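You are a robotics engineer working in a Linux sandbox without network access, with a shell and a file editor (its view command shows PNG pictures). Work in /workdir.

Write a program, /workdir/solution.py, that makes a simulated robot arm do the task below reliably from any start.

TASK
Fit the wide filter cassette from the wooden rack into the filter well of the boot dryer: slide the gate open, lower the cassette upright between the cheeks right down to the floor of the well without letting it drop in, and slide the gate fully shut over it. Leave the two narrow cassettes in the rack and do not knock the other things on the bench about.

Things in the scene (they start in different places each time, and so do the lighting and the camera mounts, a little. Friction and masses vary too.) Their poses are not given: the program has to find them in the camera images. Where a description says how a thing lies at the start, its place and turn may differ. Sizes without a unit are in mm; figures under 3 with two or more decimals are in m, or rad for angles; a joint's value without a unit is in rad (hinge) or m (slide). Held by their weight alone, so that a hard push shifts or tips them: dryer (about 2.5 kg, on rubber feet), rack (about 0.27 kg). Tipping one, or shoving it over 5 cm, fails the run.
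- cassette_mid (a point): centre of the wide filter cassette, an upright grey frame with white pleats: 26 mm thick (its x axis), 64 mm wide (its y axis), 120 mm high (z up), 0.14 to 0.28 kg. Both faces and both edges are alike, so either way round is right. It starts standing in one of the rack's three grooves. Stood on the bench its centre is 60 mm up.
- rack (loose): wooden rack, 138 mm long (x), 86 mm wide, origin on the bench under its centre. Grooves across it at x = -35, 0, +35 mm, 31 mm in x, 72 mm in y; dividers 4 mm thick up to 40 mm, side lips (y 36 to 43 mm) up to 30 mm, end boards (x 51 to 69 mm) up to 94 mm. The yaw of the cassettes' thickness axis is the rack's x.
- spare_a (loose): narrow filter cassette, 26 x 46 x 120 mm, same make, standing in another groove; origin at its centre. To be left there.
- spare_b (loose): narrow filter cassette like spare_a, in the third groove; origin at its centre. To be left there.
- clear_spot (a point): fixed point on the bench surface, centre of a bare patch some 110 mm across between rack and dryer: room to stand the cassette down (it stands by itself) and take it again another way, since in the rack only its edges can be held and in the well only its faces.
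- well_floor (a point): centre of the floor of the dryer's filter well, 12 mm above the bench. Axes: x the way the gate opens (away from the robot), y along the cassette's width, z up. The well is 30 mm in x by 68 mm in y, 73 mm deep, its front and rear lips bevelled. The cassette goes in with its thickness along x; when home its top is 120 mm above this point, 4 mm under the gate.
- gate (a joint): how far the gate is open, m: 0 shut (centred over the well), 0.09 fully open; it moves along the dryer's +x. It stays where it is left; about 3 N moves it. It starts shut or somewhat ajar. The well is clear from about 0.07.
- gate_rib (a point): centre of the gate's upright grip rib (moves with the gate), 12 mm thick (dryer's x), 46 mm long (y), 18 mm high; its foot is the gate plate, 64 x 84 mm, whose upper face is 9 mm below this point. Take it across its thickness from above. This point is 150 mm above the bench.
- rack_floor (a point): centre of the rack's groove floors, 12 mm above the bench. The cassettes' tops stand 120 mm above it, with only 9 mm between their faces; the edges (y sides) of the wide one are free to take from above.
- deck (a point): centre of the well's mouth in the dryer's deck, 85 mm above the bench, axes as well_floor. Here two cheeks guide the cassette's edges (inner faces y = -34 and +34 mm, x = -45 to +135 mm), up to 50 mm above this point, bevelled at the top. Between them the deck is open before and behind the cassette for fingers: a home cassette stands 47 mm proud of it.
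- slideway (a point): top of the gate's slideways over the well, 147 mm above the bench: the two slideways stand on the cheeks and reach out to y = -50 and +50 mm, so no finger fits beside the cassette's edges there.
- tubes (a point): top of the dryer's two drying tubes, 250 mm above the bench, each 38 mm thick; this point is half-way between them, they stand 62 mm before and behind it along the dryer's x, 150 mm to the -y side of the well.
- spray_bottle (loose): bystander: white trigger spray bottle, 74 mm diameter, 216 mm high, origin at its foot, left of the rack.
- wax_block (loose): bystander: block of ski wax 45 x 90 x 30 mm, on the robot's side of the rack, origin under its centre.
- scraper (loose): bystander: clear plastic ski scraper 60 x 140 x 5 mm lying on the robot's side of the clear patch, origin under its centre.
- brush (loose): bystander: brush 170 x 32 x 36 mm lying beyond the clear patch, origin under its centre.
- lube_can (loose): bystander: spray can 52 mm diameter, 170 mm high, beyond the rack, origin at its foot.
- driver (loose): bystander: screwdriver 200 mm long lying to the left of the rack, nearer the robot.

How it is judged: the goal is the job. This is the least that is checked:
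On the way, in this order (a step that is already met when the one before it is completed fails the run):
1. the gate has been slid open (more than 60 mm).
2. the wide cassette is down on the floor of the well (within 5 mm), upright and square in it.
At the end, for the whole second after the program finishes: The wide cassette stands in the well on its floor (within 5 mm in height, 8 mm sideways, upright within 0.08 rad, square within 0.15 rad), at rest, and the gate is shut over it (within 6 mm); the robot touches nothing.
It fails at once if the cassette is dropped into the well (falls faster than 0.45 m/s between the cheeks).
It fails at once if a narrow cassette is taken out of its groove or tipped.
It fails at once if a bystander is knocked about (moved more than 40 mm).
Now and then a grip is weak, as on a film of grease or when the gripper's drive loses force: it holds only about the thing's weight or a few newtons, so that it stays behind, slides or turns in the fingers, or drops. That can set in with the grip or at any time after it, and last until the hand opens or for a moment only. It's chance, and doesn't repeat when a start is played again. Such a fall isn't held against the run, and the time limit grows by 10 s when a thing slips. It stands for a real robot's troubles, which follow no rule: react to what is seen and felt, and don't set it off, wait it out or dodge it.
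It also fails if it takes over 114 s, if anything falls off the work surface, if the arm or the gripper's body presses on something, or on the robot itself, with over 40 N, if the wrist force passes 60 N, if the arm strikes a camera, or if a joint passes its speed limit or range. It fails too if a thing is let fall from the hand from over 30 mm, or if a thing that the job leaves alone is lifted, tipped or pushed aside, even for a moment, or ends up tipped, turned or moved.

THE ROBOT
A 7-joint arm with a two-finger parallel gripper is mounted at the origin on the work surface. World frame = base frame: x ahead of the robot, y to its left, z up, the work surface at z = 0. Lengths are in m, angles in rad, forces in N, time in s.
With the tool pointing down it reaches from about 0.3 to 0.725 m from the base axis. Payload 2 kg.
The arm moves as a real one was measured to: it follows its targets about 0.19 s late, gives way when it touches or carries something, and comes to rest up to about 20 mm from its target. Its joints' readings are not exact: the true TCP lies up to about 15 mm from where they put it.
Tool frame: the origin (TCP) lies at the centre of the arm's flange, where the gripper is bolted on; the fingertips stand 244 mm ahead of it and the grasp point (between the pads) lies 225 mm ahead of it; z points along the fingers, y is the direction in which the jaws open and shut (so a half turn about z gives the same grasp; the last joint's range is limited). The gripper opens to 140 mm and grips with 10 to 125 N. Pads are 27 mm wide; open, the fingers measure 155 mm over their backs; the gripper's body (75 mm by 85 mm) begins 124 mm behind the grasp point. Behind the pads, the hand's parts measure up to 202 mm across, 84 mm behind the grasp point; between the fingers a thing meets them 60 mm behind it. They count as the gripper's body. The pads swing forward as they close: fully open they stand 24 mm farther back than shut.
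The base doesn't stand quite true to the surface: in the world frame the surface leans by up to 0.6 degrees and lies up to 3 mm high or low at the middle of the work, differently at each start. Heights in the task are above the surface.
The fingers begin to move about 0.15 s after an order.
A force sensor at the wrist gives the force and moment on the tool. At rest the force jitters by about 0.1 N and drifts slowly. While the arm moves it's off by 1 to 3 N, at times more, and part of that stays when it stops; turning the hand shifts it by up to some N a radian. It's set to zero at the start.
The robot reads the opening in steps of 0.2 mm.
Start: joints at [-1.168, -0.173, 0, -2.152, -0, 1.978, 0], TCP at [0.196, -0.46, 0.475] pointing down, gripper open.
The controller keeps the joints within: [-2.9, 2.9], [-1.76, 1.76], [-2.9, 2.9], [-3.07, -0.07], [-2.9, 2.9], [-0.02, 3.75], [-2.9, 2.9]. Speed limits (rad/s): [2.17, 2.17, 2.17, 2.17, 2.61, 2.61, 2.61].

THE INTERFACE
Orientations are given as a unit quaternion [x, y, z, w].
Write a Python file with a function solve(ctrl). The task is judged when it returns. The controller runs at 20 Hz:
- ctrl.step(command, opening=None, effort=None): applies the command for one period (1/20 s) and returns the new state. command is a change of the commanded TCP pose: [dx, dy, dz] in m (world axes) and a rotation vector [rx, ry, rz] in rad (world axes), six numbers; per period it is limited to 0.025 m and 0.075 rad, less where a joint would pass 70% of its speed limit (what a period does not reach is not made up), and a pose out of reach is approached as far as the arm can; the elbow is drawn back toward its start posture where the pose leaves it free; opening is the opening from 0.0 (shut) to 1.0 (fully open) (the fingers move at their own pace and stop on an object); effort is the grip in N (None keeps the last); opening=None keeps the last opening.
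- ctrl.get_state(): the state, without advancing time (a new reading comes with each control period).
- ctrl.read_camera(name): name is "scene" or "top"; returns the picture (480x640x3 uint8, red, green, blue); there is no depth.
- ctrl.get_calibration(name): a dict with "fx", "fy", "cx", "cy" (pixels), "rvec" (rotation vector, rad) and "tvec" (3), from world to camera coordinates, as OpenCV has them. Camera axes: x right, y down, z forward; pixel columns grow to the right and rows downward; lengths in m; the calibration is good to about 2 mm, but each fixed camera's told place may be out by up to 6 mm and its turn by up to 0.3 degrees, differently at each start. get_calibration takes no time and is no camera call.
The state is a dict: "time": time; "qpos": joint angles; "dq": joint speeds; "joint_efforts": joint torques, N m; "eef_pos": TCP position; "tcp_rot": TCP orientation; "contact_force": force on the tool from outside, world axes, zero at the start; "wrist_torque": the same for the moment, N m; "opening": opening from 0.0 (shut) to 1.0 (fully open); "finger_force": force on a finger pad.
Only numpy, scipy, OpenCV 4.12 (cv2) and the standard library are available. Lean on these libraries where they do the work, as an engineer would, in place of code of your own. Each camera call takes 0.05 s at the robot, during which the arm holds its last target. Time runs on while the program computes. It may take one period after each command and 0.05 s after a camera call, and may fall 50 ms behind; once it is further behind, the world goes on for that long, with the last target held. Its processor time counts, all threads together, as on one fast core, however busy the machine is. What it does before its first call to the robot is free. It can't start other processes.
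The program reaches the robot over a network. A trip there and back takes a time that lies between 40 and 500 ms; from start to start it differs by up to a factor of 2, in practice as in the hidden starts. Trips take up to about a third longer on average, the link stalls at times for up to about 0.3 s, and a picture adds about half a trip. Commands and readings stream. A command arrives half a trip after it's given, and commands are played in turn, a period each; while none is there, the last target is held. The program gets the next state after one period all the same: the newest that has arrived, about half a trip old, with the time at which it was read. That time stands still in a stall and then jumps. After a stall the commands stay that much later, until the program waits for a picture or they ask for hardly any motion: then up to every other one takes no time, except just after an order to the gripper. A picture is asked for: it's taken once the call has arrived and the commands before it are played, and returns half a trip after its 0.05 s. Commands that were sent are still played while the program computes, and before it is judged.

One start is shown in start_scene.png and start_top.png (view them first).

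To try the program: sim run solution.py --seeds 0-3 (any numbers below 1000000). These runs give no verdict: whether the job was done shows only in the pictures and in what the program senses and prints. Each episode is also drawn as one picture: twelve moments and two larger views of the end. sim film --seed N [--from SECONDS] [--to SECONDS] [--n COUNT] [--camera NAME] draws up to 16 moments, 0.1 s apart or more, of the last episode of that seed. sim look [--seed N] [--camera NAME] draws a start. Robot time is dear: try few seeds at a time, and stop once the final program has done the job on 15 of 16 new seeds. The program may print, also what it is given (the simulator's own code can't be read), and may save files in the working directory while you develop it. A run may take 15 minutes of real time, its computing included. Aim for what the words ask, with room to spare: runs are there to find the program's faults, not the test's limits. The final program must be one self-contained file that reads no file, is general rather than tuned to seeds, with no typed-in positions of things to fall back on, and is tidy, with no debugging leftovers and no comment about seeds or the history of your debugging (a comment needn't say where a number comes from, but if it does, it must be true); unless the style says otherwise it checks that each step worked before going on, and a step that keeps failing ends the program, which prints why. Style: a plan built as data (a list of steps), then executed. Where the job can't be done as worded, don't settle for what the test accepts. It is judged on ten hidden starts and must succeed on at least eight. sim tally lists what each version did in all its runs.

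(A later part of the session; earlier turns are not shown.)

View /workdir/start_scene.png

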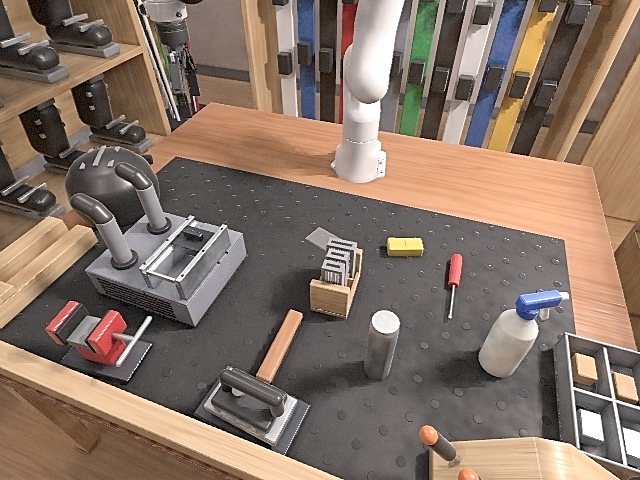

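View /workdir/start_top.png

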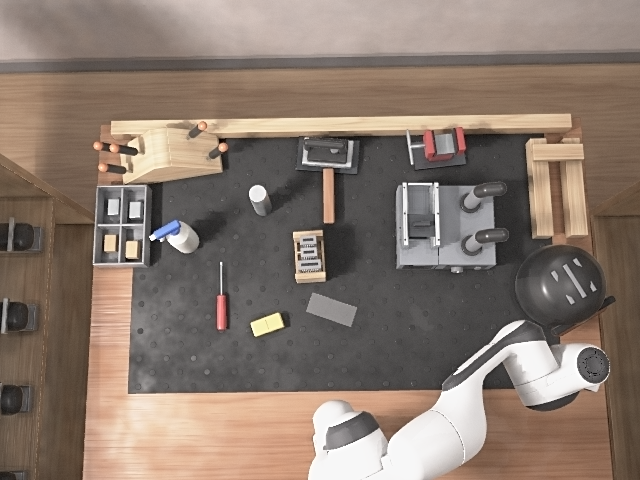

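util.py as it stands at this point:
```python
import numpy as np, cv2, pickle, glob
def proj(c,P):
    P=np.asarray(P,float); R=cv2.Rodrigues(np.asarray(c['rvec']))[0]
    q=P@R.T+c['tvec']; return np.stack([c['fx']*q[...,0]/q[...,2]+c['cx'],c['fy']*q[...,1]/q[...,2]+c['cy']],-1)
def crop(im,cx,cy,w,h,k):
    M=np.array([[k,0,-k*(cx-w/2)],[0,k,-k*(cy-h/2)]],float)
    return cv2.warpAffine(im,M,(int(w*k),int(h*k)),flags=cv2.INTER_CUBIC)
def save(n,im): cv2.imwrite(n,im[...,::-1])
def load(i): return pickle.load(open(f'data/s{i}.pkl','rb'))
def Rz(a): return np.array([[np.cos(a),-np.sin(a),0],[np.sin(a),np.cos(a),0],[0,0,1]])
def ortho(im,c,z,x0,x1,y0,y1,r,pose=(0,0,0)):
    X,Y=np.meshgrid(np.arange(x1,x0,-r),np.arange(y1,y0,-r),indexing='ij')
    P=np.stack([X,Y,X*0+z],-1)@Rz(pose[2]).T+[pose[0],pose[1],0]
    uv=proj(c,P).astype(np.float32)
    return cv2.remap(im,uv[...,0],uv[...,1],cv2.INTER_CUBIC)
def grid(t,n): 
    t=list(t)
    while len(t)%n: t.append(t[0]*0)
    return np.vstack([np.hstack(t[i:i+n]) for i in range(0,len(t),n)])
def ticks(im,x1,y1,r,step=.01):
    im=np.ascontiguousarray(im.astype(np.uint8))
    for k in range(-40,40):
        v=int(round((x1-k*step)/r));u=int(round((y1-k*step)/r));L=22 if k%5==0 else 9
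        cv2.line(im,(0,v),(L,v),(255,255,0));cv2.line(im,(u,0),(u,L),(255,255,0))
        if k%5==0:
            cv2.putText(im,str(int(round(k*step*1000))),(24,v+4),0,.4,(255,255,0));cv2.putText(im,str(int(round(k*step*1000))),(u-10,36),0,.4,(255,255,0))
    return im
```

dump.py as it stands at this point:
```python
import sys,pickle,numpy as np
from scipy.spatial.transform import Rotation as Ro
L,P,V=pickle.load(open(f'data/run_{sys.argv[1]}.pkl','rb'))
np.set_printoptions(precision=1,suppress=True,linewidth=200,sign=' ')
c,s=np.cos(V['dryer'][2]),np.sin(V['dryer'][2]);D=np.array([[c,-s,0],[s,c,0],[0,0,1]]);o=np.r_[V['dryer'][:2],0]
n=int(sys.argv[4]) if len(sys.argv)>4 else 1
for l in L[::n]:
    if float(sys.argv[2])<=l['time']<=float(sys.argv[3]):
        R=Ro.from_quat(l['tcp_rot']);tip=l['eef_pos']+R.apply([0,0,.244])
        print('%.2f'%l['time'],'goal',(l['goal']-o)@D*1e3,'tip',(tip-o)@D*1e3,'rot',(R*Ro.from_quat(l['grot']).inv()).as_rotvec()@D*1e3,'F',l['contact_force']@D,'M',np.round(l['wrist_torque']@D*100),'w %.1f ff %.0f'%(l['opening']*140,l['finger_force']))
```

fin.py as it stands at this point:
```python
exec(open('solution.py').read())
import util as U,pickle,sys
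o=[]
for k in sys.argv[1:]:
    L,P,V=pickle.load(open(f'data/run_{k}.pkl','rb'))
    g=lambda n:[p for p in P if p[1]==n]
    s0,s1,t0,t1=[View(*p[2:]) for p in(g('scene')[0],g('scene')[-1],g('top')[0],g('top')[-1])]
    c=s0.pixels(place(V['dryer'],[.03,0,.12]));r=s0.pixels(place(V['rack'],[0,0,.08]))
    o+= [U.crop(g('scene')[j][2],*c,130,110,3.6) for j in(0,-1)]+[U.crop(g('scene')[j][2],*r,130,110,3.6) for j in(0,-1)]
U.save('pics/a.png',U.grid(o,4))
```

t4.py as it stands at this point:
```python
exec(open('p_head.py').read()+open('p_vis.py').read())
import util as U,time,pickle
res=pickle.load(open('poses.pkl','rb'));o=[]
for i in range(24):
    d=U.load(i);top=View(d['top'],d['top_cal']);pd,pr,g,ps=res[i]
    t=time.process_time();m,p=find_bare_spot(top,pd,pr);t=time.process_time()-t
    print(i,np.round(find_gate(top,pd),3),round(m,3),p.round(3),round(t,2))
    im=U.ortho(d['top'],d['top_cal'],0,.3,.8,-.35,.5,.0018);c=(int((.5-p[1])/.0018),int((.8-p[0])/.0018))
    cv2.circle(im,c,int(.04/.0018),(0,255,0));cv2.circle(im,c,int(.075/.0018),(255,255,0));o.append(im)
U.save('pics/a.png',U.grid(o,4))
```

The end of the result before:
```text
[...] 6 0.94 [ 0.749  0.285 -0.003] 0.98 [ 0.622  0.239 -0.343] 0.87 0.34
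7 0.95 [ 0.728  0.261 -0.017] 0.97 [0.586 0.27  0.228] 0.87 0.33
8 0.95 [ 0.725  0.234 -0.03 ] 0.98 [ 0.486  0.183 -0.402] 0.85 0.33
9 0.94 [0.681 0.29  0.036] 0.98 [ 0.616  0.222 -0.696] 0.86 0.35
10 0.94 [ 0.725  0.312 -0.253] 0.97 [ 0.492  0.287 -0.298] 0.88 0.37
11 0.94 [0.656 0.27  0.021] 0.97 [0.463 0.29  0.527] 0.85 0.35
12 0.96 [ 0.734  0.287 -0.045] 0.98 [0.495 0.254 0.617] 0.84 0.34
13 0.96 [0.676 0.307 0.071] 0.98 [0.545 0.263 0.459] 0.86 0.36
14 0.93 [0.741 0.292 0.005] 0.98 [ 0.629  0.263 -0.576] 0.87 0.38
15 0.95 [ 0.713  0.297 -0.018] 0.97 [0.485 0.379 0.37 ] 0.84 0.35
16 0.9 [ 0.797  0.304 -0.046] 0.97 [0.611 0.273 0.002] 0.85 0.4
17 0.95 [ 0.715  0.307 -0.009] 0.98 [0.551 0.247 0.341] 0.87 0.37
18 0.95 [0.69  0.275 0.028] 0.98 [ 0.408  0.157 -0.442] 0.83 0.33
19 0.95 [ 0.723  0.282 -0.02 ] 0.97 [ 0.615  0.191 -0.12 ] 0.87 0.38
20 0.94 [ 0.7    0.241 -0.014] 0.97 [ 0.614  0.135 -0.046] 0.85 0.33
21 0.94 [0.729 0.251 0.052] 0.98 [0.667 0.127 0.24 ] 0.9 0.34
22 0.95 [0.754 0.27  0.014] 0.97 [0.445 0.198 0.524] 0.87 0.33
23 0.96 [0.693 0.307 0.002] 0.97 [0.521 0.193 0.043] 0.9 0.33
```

```bash
cd /workdir; cat > short.sh <<'E'
grep -vE "^\s+\[|printed|drawn" | sed 's/peaks.*limit)://'
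E
sim run dev.py --seeds 5-10 | tee out.txt | grep -vE "printed|drawn"
```

```text
seed 5: ran (77.13 s, 0.71 s of it while the program computed)
  peaks (forces smoothed over 0.04 s; joint_speed as a share of its limit): {'wrist_N': 9.37, 'joint_speed': 0.51}
      [  0.7] find the things                  off [-1.4 -1.3  0. ] gate 0.003
      [ 10.3] feel the dryer's sides           off [-2.4 -9.5  0. ] gate 0.003
      [ 13.5] feel the dryer's height          off [-2.4 -9.5  7.2] gate 0.003
      [ 25.4] open the gate                    off [  7.7 -10.6   7.2] gate 0.090
      [ 35.8] take the cassette by its edges   off [  7.7 -10.6   7.2] gate 0.090
      [ 42.7] stand it on the bench            off [  7.7 -10.6   7.2] gate 0.090
      [ 50.0] take it by its faces             off [  7.7 -10.6   7.2] gate 0.090
      [ 57.7] lower it into the well           off [  7.7 -10.6   7.2] gate 0.090
    top -0.0006642563323368544
      [ 60.5] feel that it is home             off [  7.7 -10.6   7.2] gate 0.090
      [ 70.9] shut the gate                    off [  7.3 -10.6   7.2] gate 0.000
      [ 74.9] see that the gate is shut        off [  7.3 -10.6   7.2] gate 0.002
    Done: the cassette is home and the gate is shut.
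      LOG 59602
seed 6: ran (73.63 s, 0.84 s of it while the program computed)
  peaks (forces smoothed over 0.04 s; joint_speed as a share of its limit): {'wrist_N': 11.04, 'joint_speed': 0.51}
      [  0.5] find the things                  off [0.5 0.5 0. ] gate 0.026
      [ 10.2] feel the dryer's sides           off [ 0.  -6.7  0. ] gate 0.026
      [ 12.9] feel the dryer's height          off [ 0.  -6.7 11.2] gate 0.026
      [ 23.8] open the gate                    off [ 6.  -7.  11.2] gate 0.090
      [ 33.1] take the cassette by its edges   off [ 6.  -7.  11.2] gate 0.090
      [ 39.0] stand it on the bench            off [ 6.  -7.  11.2] gate 0.090
      [ 47.0] take it by its faces             off [ 6.  -7.  11.2] gate 0.090
      [ 54.8] lower it into the well           off [ 6.  -7.  11.2] gate 0.090
    top -0.0006800226856878977
      [ 57.7] feel that it is home             off [ 6.  -7.  11.2] gate 0.090
      [ 67.6] shut the gate                    off [ 5.3 -7.  11.2] gate 0.000
      [ 71.6] see that the gate is shut        off [ 5.3 -7.  11.2] gate 0.001
    Done: the cassette is home and the gate is shut.
      LOG 12537
seed 7: ran (100.2 s, 0.95 s of it while the program computed)
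  peaks (forces smoothed over 0.04 s; joint_speed as a share of its limit): {'wrist_N': 12.72, 'joint_speed': 0.51}
      [  0.5] find the things                  off [-5.2  1.7  0. ] gate 0.008
      [ 10.2] feel the dryer's sides           off [-6.7 -9.4  0. ] gate 0.008
      [ 13.9] feel the dryer's height          off [-6.7 -9.4  8.8] gate 0.008
      [ 25.9] open the gate                    off [ -1.6 -10.1   8.8] gate 0.090
      [ 36.5] take the cassette by its edges   off [ -1.6 -10.1   8.8] gate 0.090
      [ 43.9] stand it on the bench            off [ -1.6 -10.1   8.8] gate 0.090
      [ 50.2] take it by its faces             off [ -1.6 -10.1   8.8] gate 0.090
    Could not take it by its faces: the grip is weak.
      [ 64.4] take the cassette by its edges   off [ -1.6 -10.1   8.8] gate 0.092
      [ 68.3] stand it on the bench            off [ -1.6 -10.1   8.8] gate 0.092
      [ 74.4] take it by its faces             off [ -1.6 -10.1   8.8] gate 0.092
      [ 81.0] lower it into the well           off [ -1.6 -10.1   8.8] gate 0.092
    top -0.0008610631089398246
      [ 84.3] feel that it is home             off [ -1.6 -10.1   8.8] gate 0.092
      [ 94.6] shut the gate                    off [ -2.4 -10.    8.8] gate 0.000
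      [ 98.0] see that the gate is shut        off [ -2.4 -10.    8.8] gate 0.000
    Done: the cassette is home and the gate is shut.
      LOG 34005
seed 8: ran (75.16 s, 0.65 s of it while the program computed)
  peaks (forces smoothed over 0.04 s; joint_speed as a share of its limit): {'wrist_N': 17.3, 'joint_speed': 0.51}
      [  0.7] find the things                  off [3.  1.8 0. ] gate 0.023
      [ 10.6] feel the dryer's sides           off [ 3.7 -2.7  0. ] gate 0.023
      [ 14.9] feel the dryer's height          off [ 3.7 -2.7  8.9] gate 0.023
      [ 25.3] open the gate                    off [ 7.3 -2.1  8.9] gate 0.090
      [ 34.4] take the cassette by its edges   off [ 7.3 -2.1  8.9] gate 0.090
      [ 39.8] stand it on the bench            off [ 7.3 -2.1  8.9] gate 0.090
      [ 47.8] take it by its faces             off [ 7.3 -2.1  8.9] gate 0.090
      [ 55.2] lower it into the well           off [ 7.3 -2.1  8.9] gate 0.090
    top -0.0009818872846100168
      [ 58.5] feel that it is home             off [ 7.3 -2.1  8.9] gate 0.090
      [ 69.0] shut the gate                    off [ 6.4 -2.3  8.9] gate 0.000
      [ 72.9] see that the gate is shut        off [ 6.4 -2.3  8.9] gate 0.002
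    Done: the cassette is home and the gate is shut.
      LOG 26937
seed 9: ran (74.75 s, 0.68 s of it while the program computed)
  peaks (forces smoothed over 0.04 s; joint_speed as a share of its limit): {'wrist_N': 13.45, 'joint_speed': 0.54}
      [  0.8] find the things                  off [-3.6  0.6  0. ] gate 0.019
      [ 10.1] feel the dryer's sides           off [ -1.9 -10.8   0. ] gate 0.019
      [ 13.6] feel the dryer's height          off [ -1.9 -10.8   9.2] gate 0.019
      [ 24.6] open the gate                    off [ -1.5 -10.8   9.2] gate 0.090
      [ 34.2] take the cassette by its edges   off [ -1.5 -10.8   9.2] gate 0.090
      [ 40.3] stand it on the bench            off [ -1.5 -10.8   9.2] gate 0.090
      [ 46.7] take it by its faces             off [ -1.5 -10.8   9.2] gate 0.090
      [ 54.1] lower it into the well           off [ -1.5 -10.8   9.2] gate 0.090
    top -0.00105670286601392
      [ 58.0] feel that it is home             off [ -1.5 -10.8   9.2] gate 0.090
      [ 68.5] shut the gate                    off [ -2.6 -10.9   9.2] gate 0.000
      [ 72.2] see that the gate is shut        off [ -2.6 -10.9   9.2] gate 0.001
    Done: the cassette is home and the gate is shut.
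      LOG 92311
seed 10: ran (81.83 s, 0.71 s of it while the program computed)
  peaks (forces smoothed over 0.04 s; joint_speed as a share of its limit): {'wrist_N': 14.91, 'joint_speed': 0.51}
      [  0.7] find the things                  off [-0.7  0.8  0. ] gate 0.015
      [ 10.6] feel the dryer's sides           off [ -3.3 -14.    0. ] gate 0.015
      [ 14.0] feel the dryer's height          off [ -3.3 -14.    9.8] gate 0.015
      [ 26.3] open the gate                    off [  4.9 -15.4   9.8] gate 0.090
      [ 37.2] take the cassette by its edges   off [  4.9 -15.4   9.8] gate 0.090
      [ 43.5] stand it on the bench            off [  4.9 -15.4   9.8] gate 0.090
      [ 50.4] take it by its faces             off [  4.9 -15.4   9.8] gate 0.090
      [ 60.9] lower it into the well           off [  4.9 -15.4   9.8] gate 0.090
    top -0.0006207361476775475
      [ 64.6] feel that it is home             off [  4.9 -15.4   9.8] gate 0.090
      [ 75.8] shut the gate                    off [  4.2 -15.3   9.8] gate 0.000
      [ 79.4] see that the gate is shut        off [  4.2 -15.3   9.8] gate 0.002
    Done: the cassette is home and the gate is shut.
      LOG 86840
6 run
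```

```bash
cd /workdir; cat > moved.py <<'E'
exec(open('solution.py').read())
import util as U,pickle,sys
np.set_printoptions(precision=1,suppress=True)
o=[]
for k in sys.argv[1:]:
    L,P,V=pickle.load(open(f'data/run_{k}.pkl','rb'))
    T=[p for p in P if p[1]=='top'];S=[p for p in P if p[1]=='scene'];a,b=View(*T[0][2:]),View(*T[-1][2:])
    d0,d1=find_dryer(a)[1],find_dryer(b)[1];_,r,g=find_rack(a)
    sp=[(refine(b,[cassette_top(NARROW,x)],r)[1]-refine(a,[cassette_top(NARROW,x)],r)[1])*1e3 for x in GROOVES if x!=g]
    F=np.array([np.linalg.norm(l['contact_force']) for l in L]);j=F.argmax()
    weak=[l['time'] for l in L if l['jaws']==0 and l['finger_force']<15 and .005<l['opening']*.14]
    print(k,'dryer',(d1-d0)*1e3,'spares',*sp,'can',(find_can(b)[1]-find_can(a)[1])[:2]*1e3,'gate %.0f'%(find_gate(b,d1)[1]*1e3),'Fmax %.0f @%.1f %s'%(F[j],L[j]['time'],L[j]['step'][:14]),'weak',len(weak))
    s=View(*S[-1][2:]);o+=[U.crop(S[-1][2],*s.pixels(place(d1,[.02,0,.12])),90,76,3),U.crop(T[-1][2],330,245,380,180,228/180)[:228]]
U.save('pics/a.png',U.grid([np.hstack([o[i],o[i+1]]) for i in range(0,len(o),2)],2))
E
python3 moved.py $(grep LOG out.txt | awk '{print $2}'); sim tally; python3 plot.py 86840 36 80; python3 dump.py 34005 47.8 51 2
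```

View /workdir/pics/plot.png

View /workdir/pics/a.png

```text
59602 dryer [-0.3  0.1  0.7] spares [0.  0.  0.6] [ 0.  -0.   1.6] can [-0. -0.] gate 2 Fmax 14 @41.2 stand it on th weak 28
12537 dryer [-0.3 -0.1  1.2] spares [0.  0.1 4.3] [-0.   0.  -0.8] can [-0.  -0.1] gate 2 Fmax 12 @13.0 open the gate weak 21
34005 dryer [-0.2  0.   0.4] spares [ 0.  -0.  -1.3] [-0.   0.1 -2. ] can [0. 0.] gate 0 Fmax 22 @9.0 feel the dryer weak 52
26937 dryer [-0.   0.  -0.2] spares [-0.  -0.  -0.2] [ 0.   0.  -1.3] can [-0.1  0. ] gate 1 Fmax 22 @54.1 lower it into  weak 35
92311 dryer [-0.2 -0.   0.3] spares [0.1 0.1 2.6] [-0.   0.  -0.3] can [0. 0.] gate 1 Fmax 13 @13.9 open the gate weak 33
86840 dryer [-0.  -0.1  0.3] spares [-0.   0.   0.8] [ 0.  -0.   4.4] can [-0.   0.1] gate 2 Fmax 25 @60.1 lower it into  weak 38
version 1, probe.py: 4 runs, on seeds 0-3; peak wrist force 0 N, highest fall 0 mm, largest shift of a thing to be left alone 0 mm
version 2, probe.py: 20 runs, on seeds 4-23; peak wrist force 0 N, highest fall 0 mm, largest shift of a thing to be left alone 0 mm
version 3, exp1.py: 1 runs, on seeds 0; peak wrist force 7 N, highest fall 0 mm, largest shift of a thing to be left alone 0 mm
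version 4, dev.py: 1 runs, on seeds 0; peak wrist force 11 N, highest fall 0 mm, largest shift of a thing to be left alone 0 mm
version 5, dev.py: 4 runs, on seeds 1-4; peak wrist force 14 N, highest fall 0 mm, largest shift of a thing to be left alone 0 mm
version 6, dev.py: 6 runs, on seeds 5-10; peak wrist force 17 N, highest fall 0 mm, largest shift of a thing to be left alone 0 mm
The program as it stands hasn't run.
47.82 goal [ -9.7 167.   95.5] tip [-10.7 166.4 131.5] rot [-0.2  0.  -2.4] F [ 0.  -0.7  0.1] M [ 4. -7. -0.] w 60.0 ff 0
47.86 goal [ -9.7 167.   89.6] tip [-10.7 166.4 128.6] rot [-0.5  0.1 -2.1] F [ 0.1 -0.7  0.6] M [ 4. -7.  0.] w 60.0 ff 0
47.99 goal [ -9.7 167.   89.6] tip [-10.5 166.8 119.6] rot [-1.1  0.3 -1.3] F [-0.5 -0.9 -0.2] M [ 3. -7. -1.] w 60.0 ff 0
48.10 goal [ -9.7 167.   89.6] tip [-10.3 167.1 112.7] rot [-1.5  0.1 -0.5] F [ 0.3  0.  -0.2] M [ 6. -7. -1.] w 60.0 ff 0
48.22 goal [ -9.7 167.   89.6] tip [-10.1 167.4 105.7] rot [-2.  -0.2  0.3] F [ 0.3 -0.6  0.1] M [ 4. -8.  0.] w 60.0 ff 0
48.29 goal [ -9.7 167.   89.6] tip [-10.1 167.6 101.4] rot [-2.2 -0.5  0.8] F [ 0.3 -0.6  0.2] M [ 4. -8. -0.] w 60.0 ff 0
48.39 goal [ -9.7 167.   89.6] tip [-10.  167.7  95.7] rot [-2.5 -0.7  1.1] F [-0.1 -0.6  0. ] M [ 5. -9. -0.] w 60.0 ff 0
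48.51 goal [ -9.7 167.   89.6] tip [-10.3 167.6  90.4] rot [-2.8  0.7  1. ] F [ 0.1 -0.4 -0.7] M [ 6. -7. -0.] w 60.0 ff 0
48.59 goal [ -9.7 167.   89.6] tip [-10.3 167.4  88.8] rot [-2.8  1.4  0.8] F [ 0.2 -0.4 -0.2] M [ 6. -8. -0.] w 60.0 ff 0
48.72 goal [ -9.7 167.   89.6] tip [-10.1 167.1  88.5] rot [-2.7  0.9  0.2] F [ 0.4 -0.2  0.1] M [  5. -10.  -0.] w 60.0 ff 0
48.81 goal [ -9.7 167.   89.6] tip [-10.  166.9  88.6] rot [-2.6  0.6 -0.3] F [ 0.3 -0.5  0.2] M [ 6. -8. -1.] w 60.0 ff 0
48.89 goal [ -9.7 167.   89.6] tip [-10.  166.6  88.6] rot [-2.5  0.5 -0.8] F [ 0.1 -0.6  0.6] M [ 4. -9. -1.] w 60.0 ff 0
48.99 goal [ -9.7 167.   89.6] tip [-10.  166.3  88.6] rot [-2.5  0.5 -1.4] F [ 0.3 -0.4  0.2] M [ 5. -9.  1.] w 60.0 ff 0
49.09 goal [ -9.7 167.   89.6] tip [-10.  166.1  88.6] rot [-2.3  0.5 -1.8] F [ 0.3 -0.5  0.2] M [ 5. -8. -0.] w 60.0 ff 0
49.19 goal [ -9.7 167.   89.6] tip [-10.  166.   88.6] rot [-2.2  0.5 -1.9] F [ 0.2 -0.6  0.1] M [ 4. -8.  0.] w 57.2 ff 0
49.27 goal [ -9.7 167.   89.6] tip [-10.  166.1  88.6] rot [-2.1  0.5 -1.8] F [ 0.2 -0.4  0. ] M [ 5. -8.  0.] w 52.2 ff 0
49.38 goal [ -9.7 167.   89.6] tip [-10.  166.4  88.6] rot [-2.   0.5 -1.4] F [ 0.4 -0.3  0. ] M [ 5. -8. -1.] w 45.6 ff 0
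49.50 goal [ -9.7 167.   89.6] tip [-10.  166.7  88.6] rot [-1.8  0.5 -0.9] F [ 0.3 -0.4  0.1] M [ 5. -8. -0.] w 39.2 ff 0
49.61 goal [ -9.7 167.   89.6] tip [ -9.8 167.   88.7] rot [-1.7  0.3 -0.5] F [ 0.1 -0.3  0.3] M [ 9. -8. -1.] w 32.1 ff 0
49.70 goal [ -9.7 167.   89.6] tip [ -9.6 167.1  88.9] rot [-1.6 -0.2 -0.3] F [ 0.7 -0.7  0.1] M [  1. -22.   1.] w 27.1 ff 3
49.81 goal [ -9.7 167.   89.6] tip [ -9.2 167.1  89.2] rot [-1.5 -0.9 -0.4] F [ 1.1 -1.   0.1] M [ -7. -17.   3.] w 24.2 ff 59
49.91 goal [ -9.7 167.   89.6] tip [ -9.3 167.1  89.3] rot [-1.4 -0.6 -0.5] F [-0.3  0.1 -1.8] M [21. -7. -2.] w 24.2 ff 61
49.99 goal [ -9.7 167.   89.6] tip [ -9.3 167.2  89.3] rot [-1.3 -0.6 -0.3] F [ 0.4 -0.6 -1.2] M [ 3. -8. -0.] w 25.5 ff 14
50.08 goal [ -9.7 167.   89.6] tip [ -9.3 167.2  89.3] rot [-1.2 -0.6 -0.3] F [ 0.4 -0.8 -0.4] M [ 2. -5.  0.] w 25.8 ff 10
50.20 goal [ -9.7 167.   89.6] tip [ -9.3 167.1  89.3] rot [-1.2 -0.6 -0.5] F [ 0.1 -0.7 -0.4] M [ 8. -4. -0.] w 25.8 ff 10
50.31 goal [ -9.3 167.1  89.3] tip [ -9.3 167.1  89.3] rot [-1.1 -0.6 -0.5] F [ 0.1 -0.5  0.1] M [ 7. -4. -0.] w 25.8 ff 10
50.41 goal [ -9.3 167.1  89.3] tip [ -9.3 167.1  89.3] rot [-1.  -0.6 -0.5] F [ 0.2 -0.6 -0.2] M [ 6. -4. -0.] w 25.8 ff 10
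50.52 goal [ -9.3 167.1  89.3] tip [ -9.3 167.1  89.3] rot [-0.9 -0.6 -0.5] F [ 0.2 -0.5 -0.3] M [ 6. -3. -0.] w 25.8 ff 10
50.59 goal [ -9.3 167.1  89.3] tip [ -9.3 167.1  89.3] rot [-0.9 -0.6 -0.6] F [ 0.2 -0.8 -0.3] M [ 6. -4. -0.] w 25.8 ff 10
50.72 goal [ -9.3 167.1  89.3] tip [ -9.3 167.1  89.3] rot [-0.8 -0.6 -0.6] F [ 0.3 -0.7  0.1] M [ 4. -9. -1.] w 39.4 ff 0
50.79 goal [ -9.3 167.1  93.8] tip [ -9.3 167.2  89.3] rot [-0.8 -0.6 -0.5] F [ 0.1 -0.7  0. ] M [ 3. -8.  0.] w 41.7 ff 0
50.92 goal [ -9.3 167.1 106.2] tip [ -9.3 167.2  89.3] rot [-0.7 -0.6 -0.5] F [ 0.1 -0.7  0.3] M [ 4. -8. -0.] w 41.7 ff 0
50.99 goal [ -9.3 167.1 124.8] tip [ -9.3 167.2  89.3] rot [-0.7 -0.6 -0.5] F [ 0.2 -0.8  0. ] M [ 4. -9.  0.] w 41.7 ff 0
```

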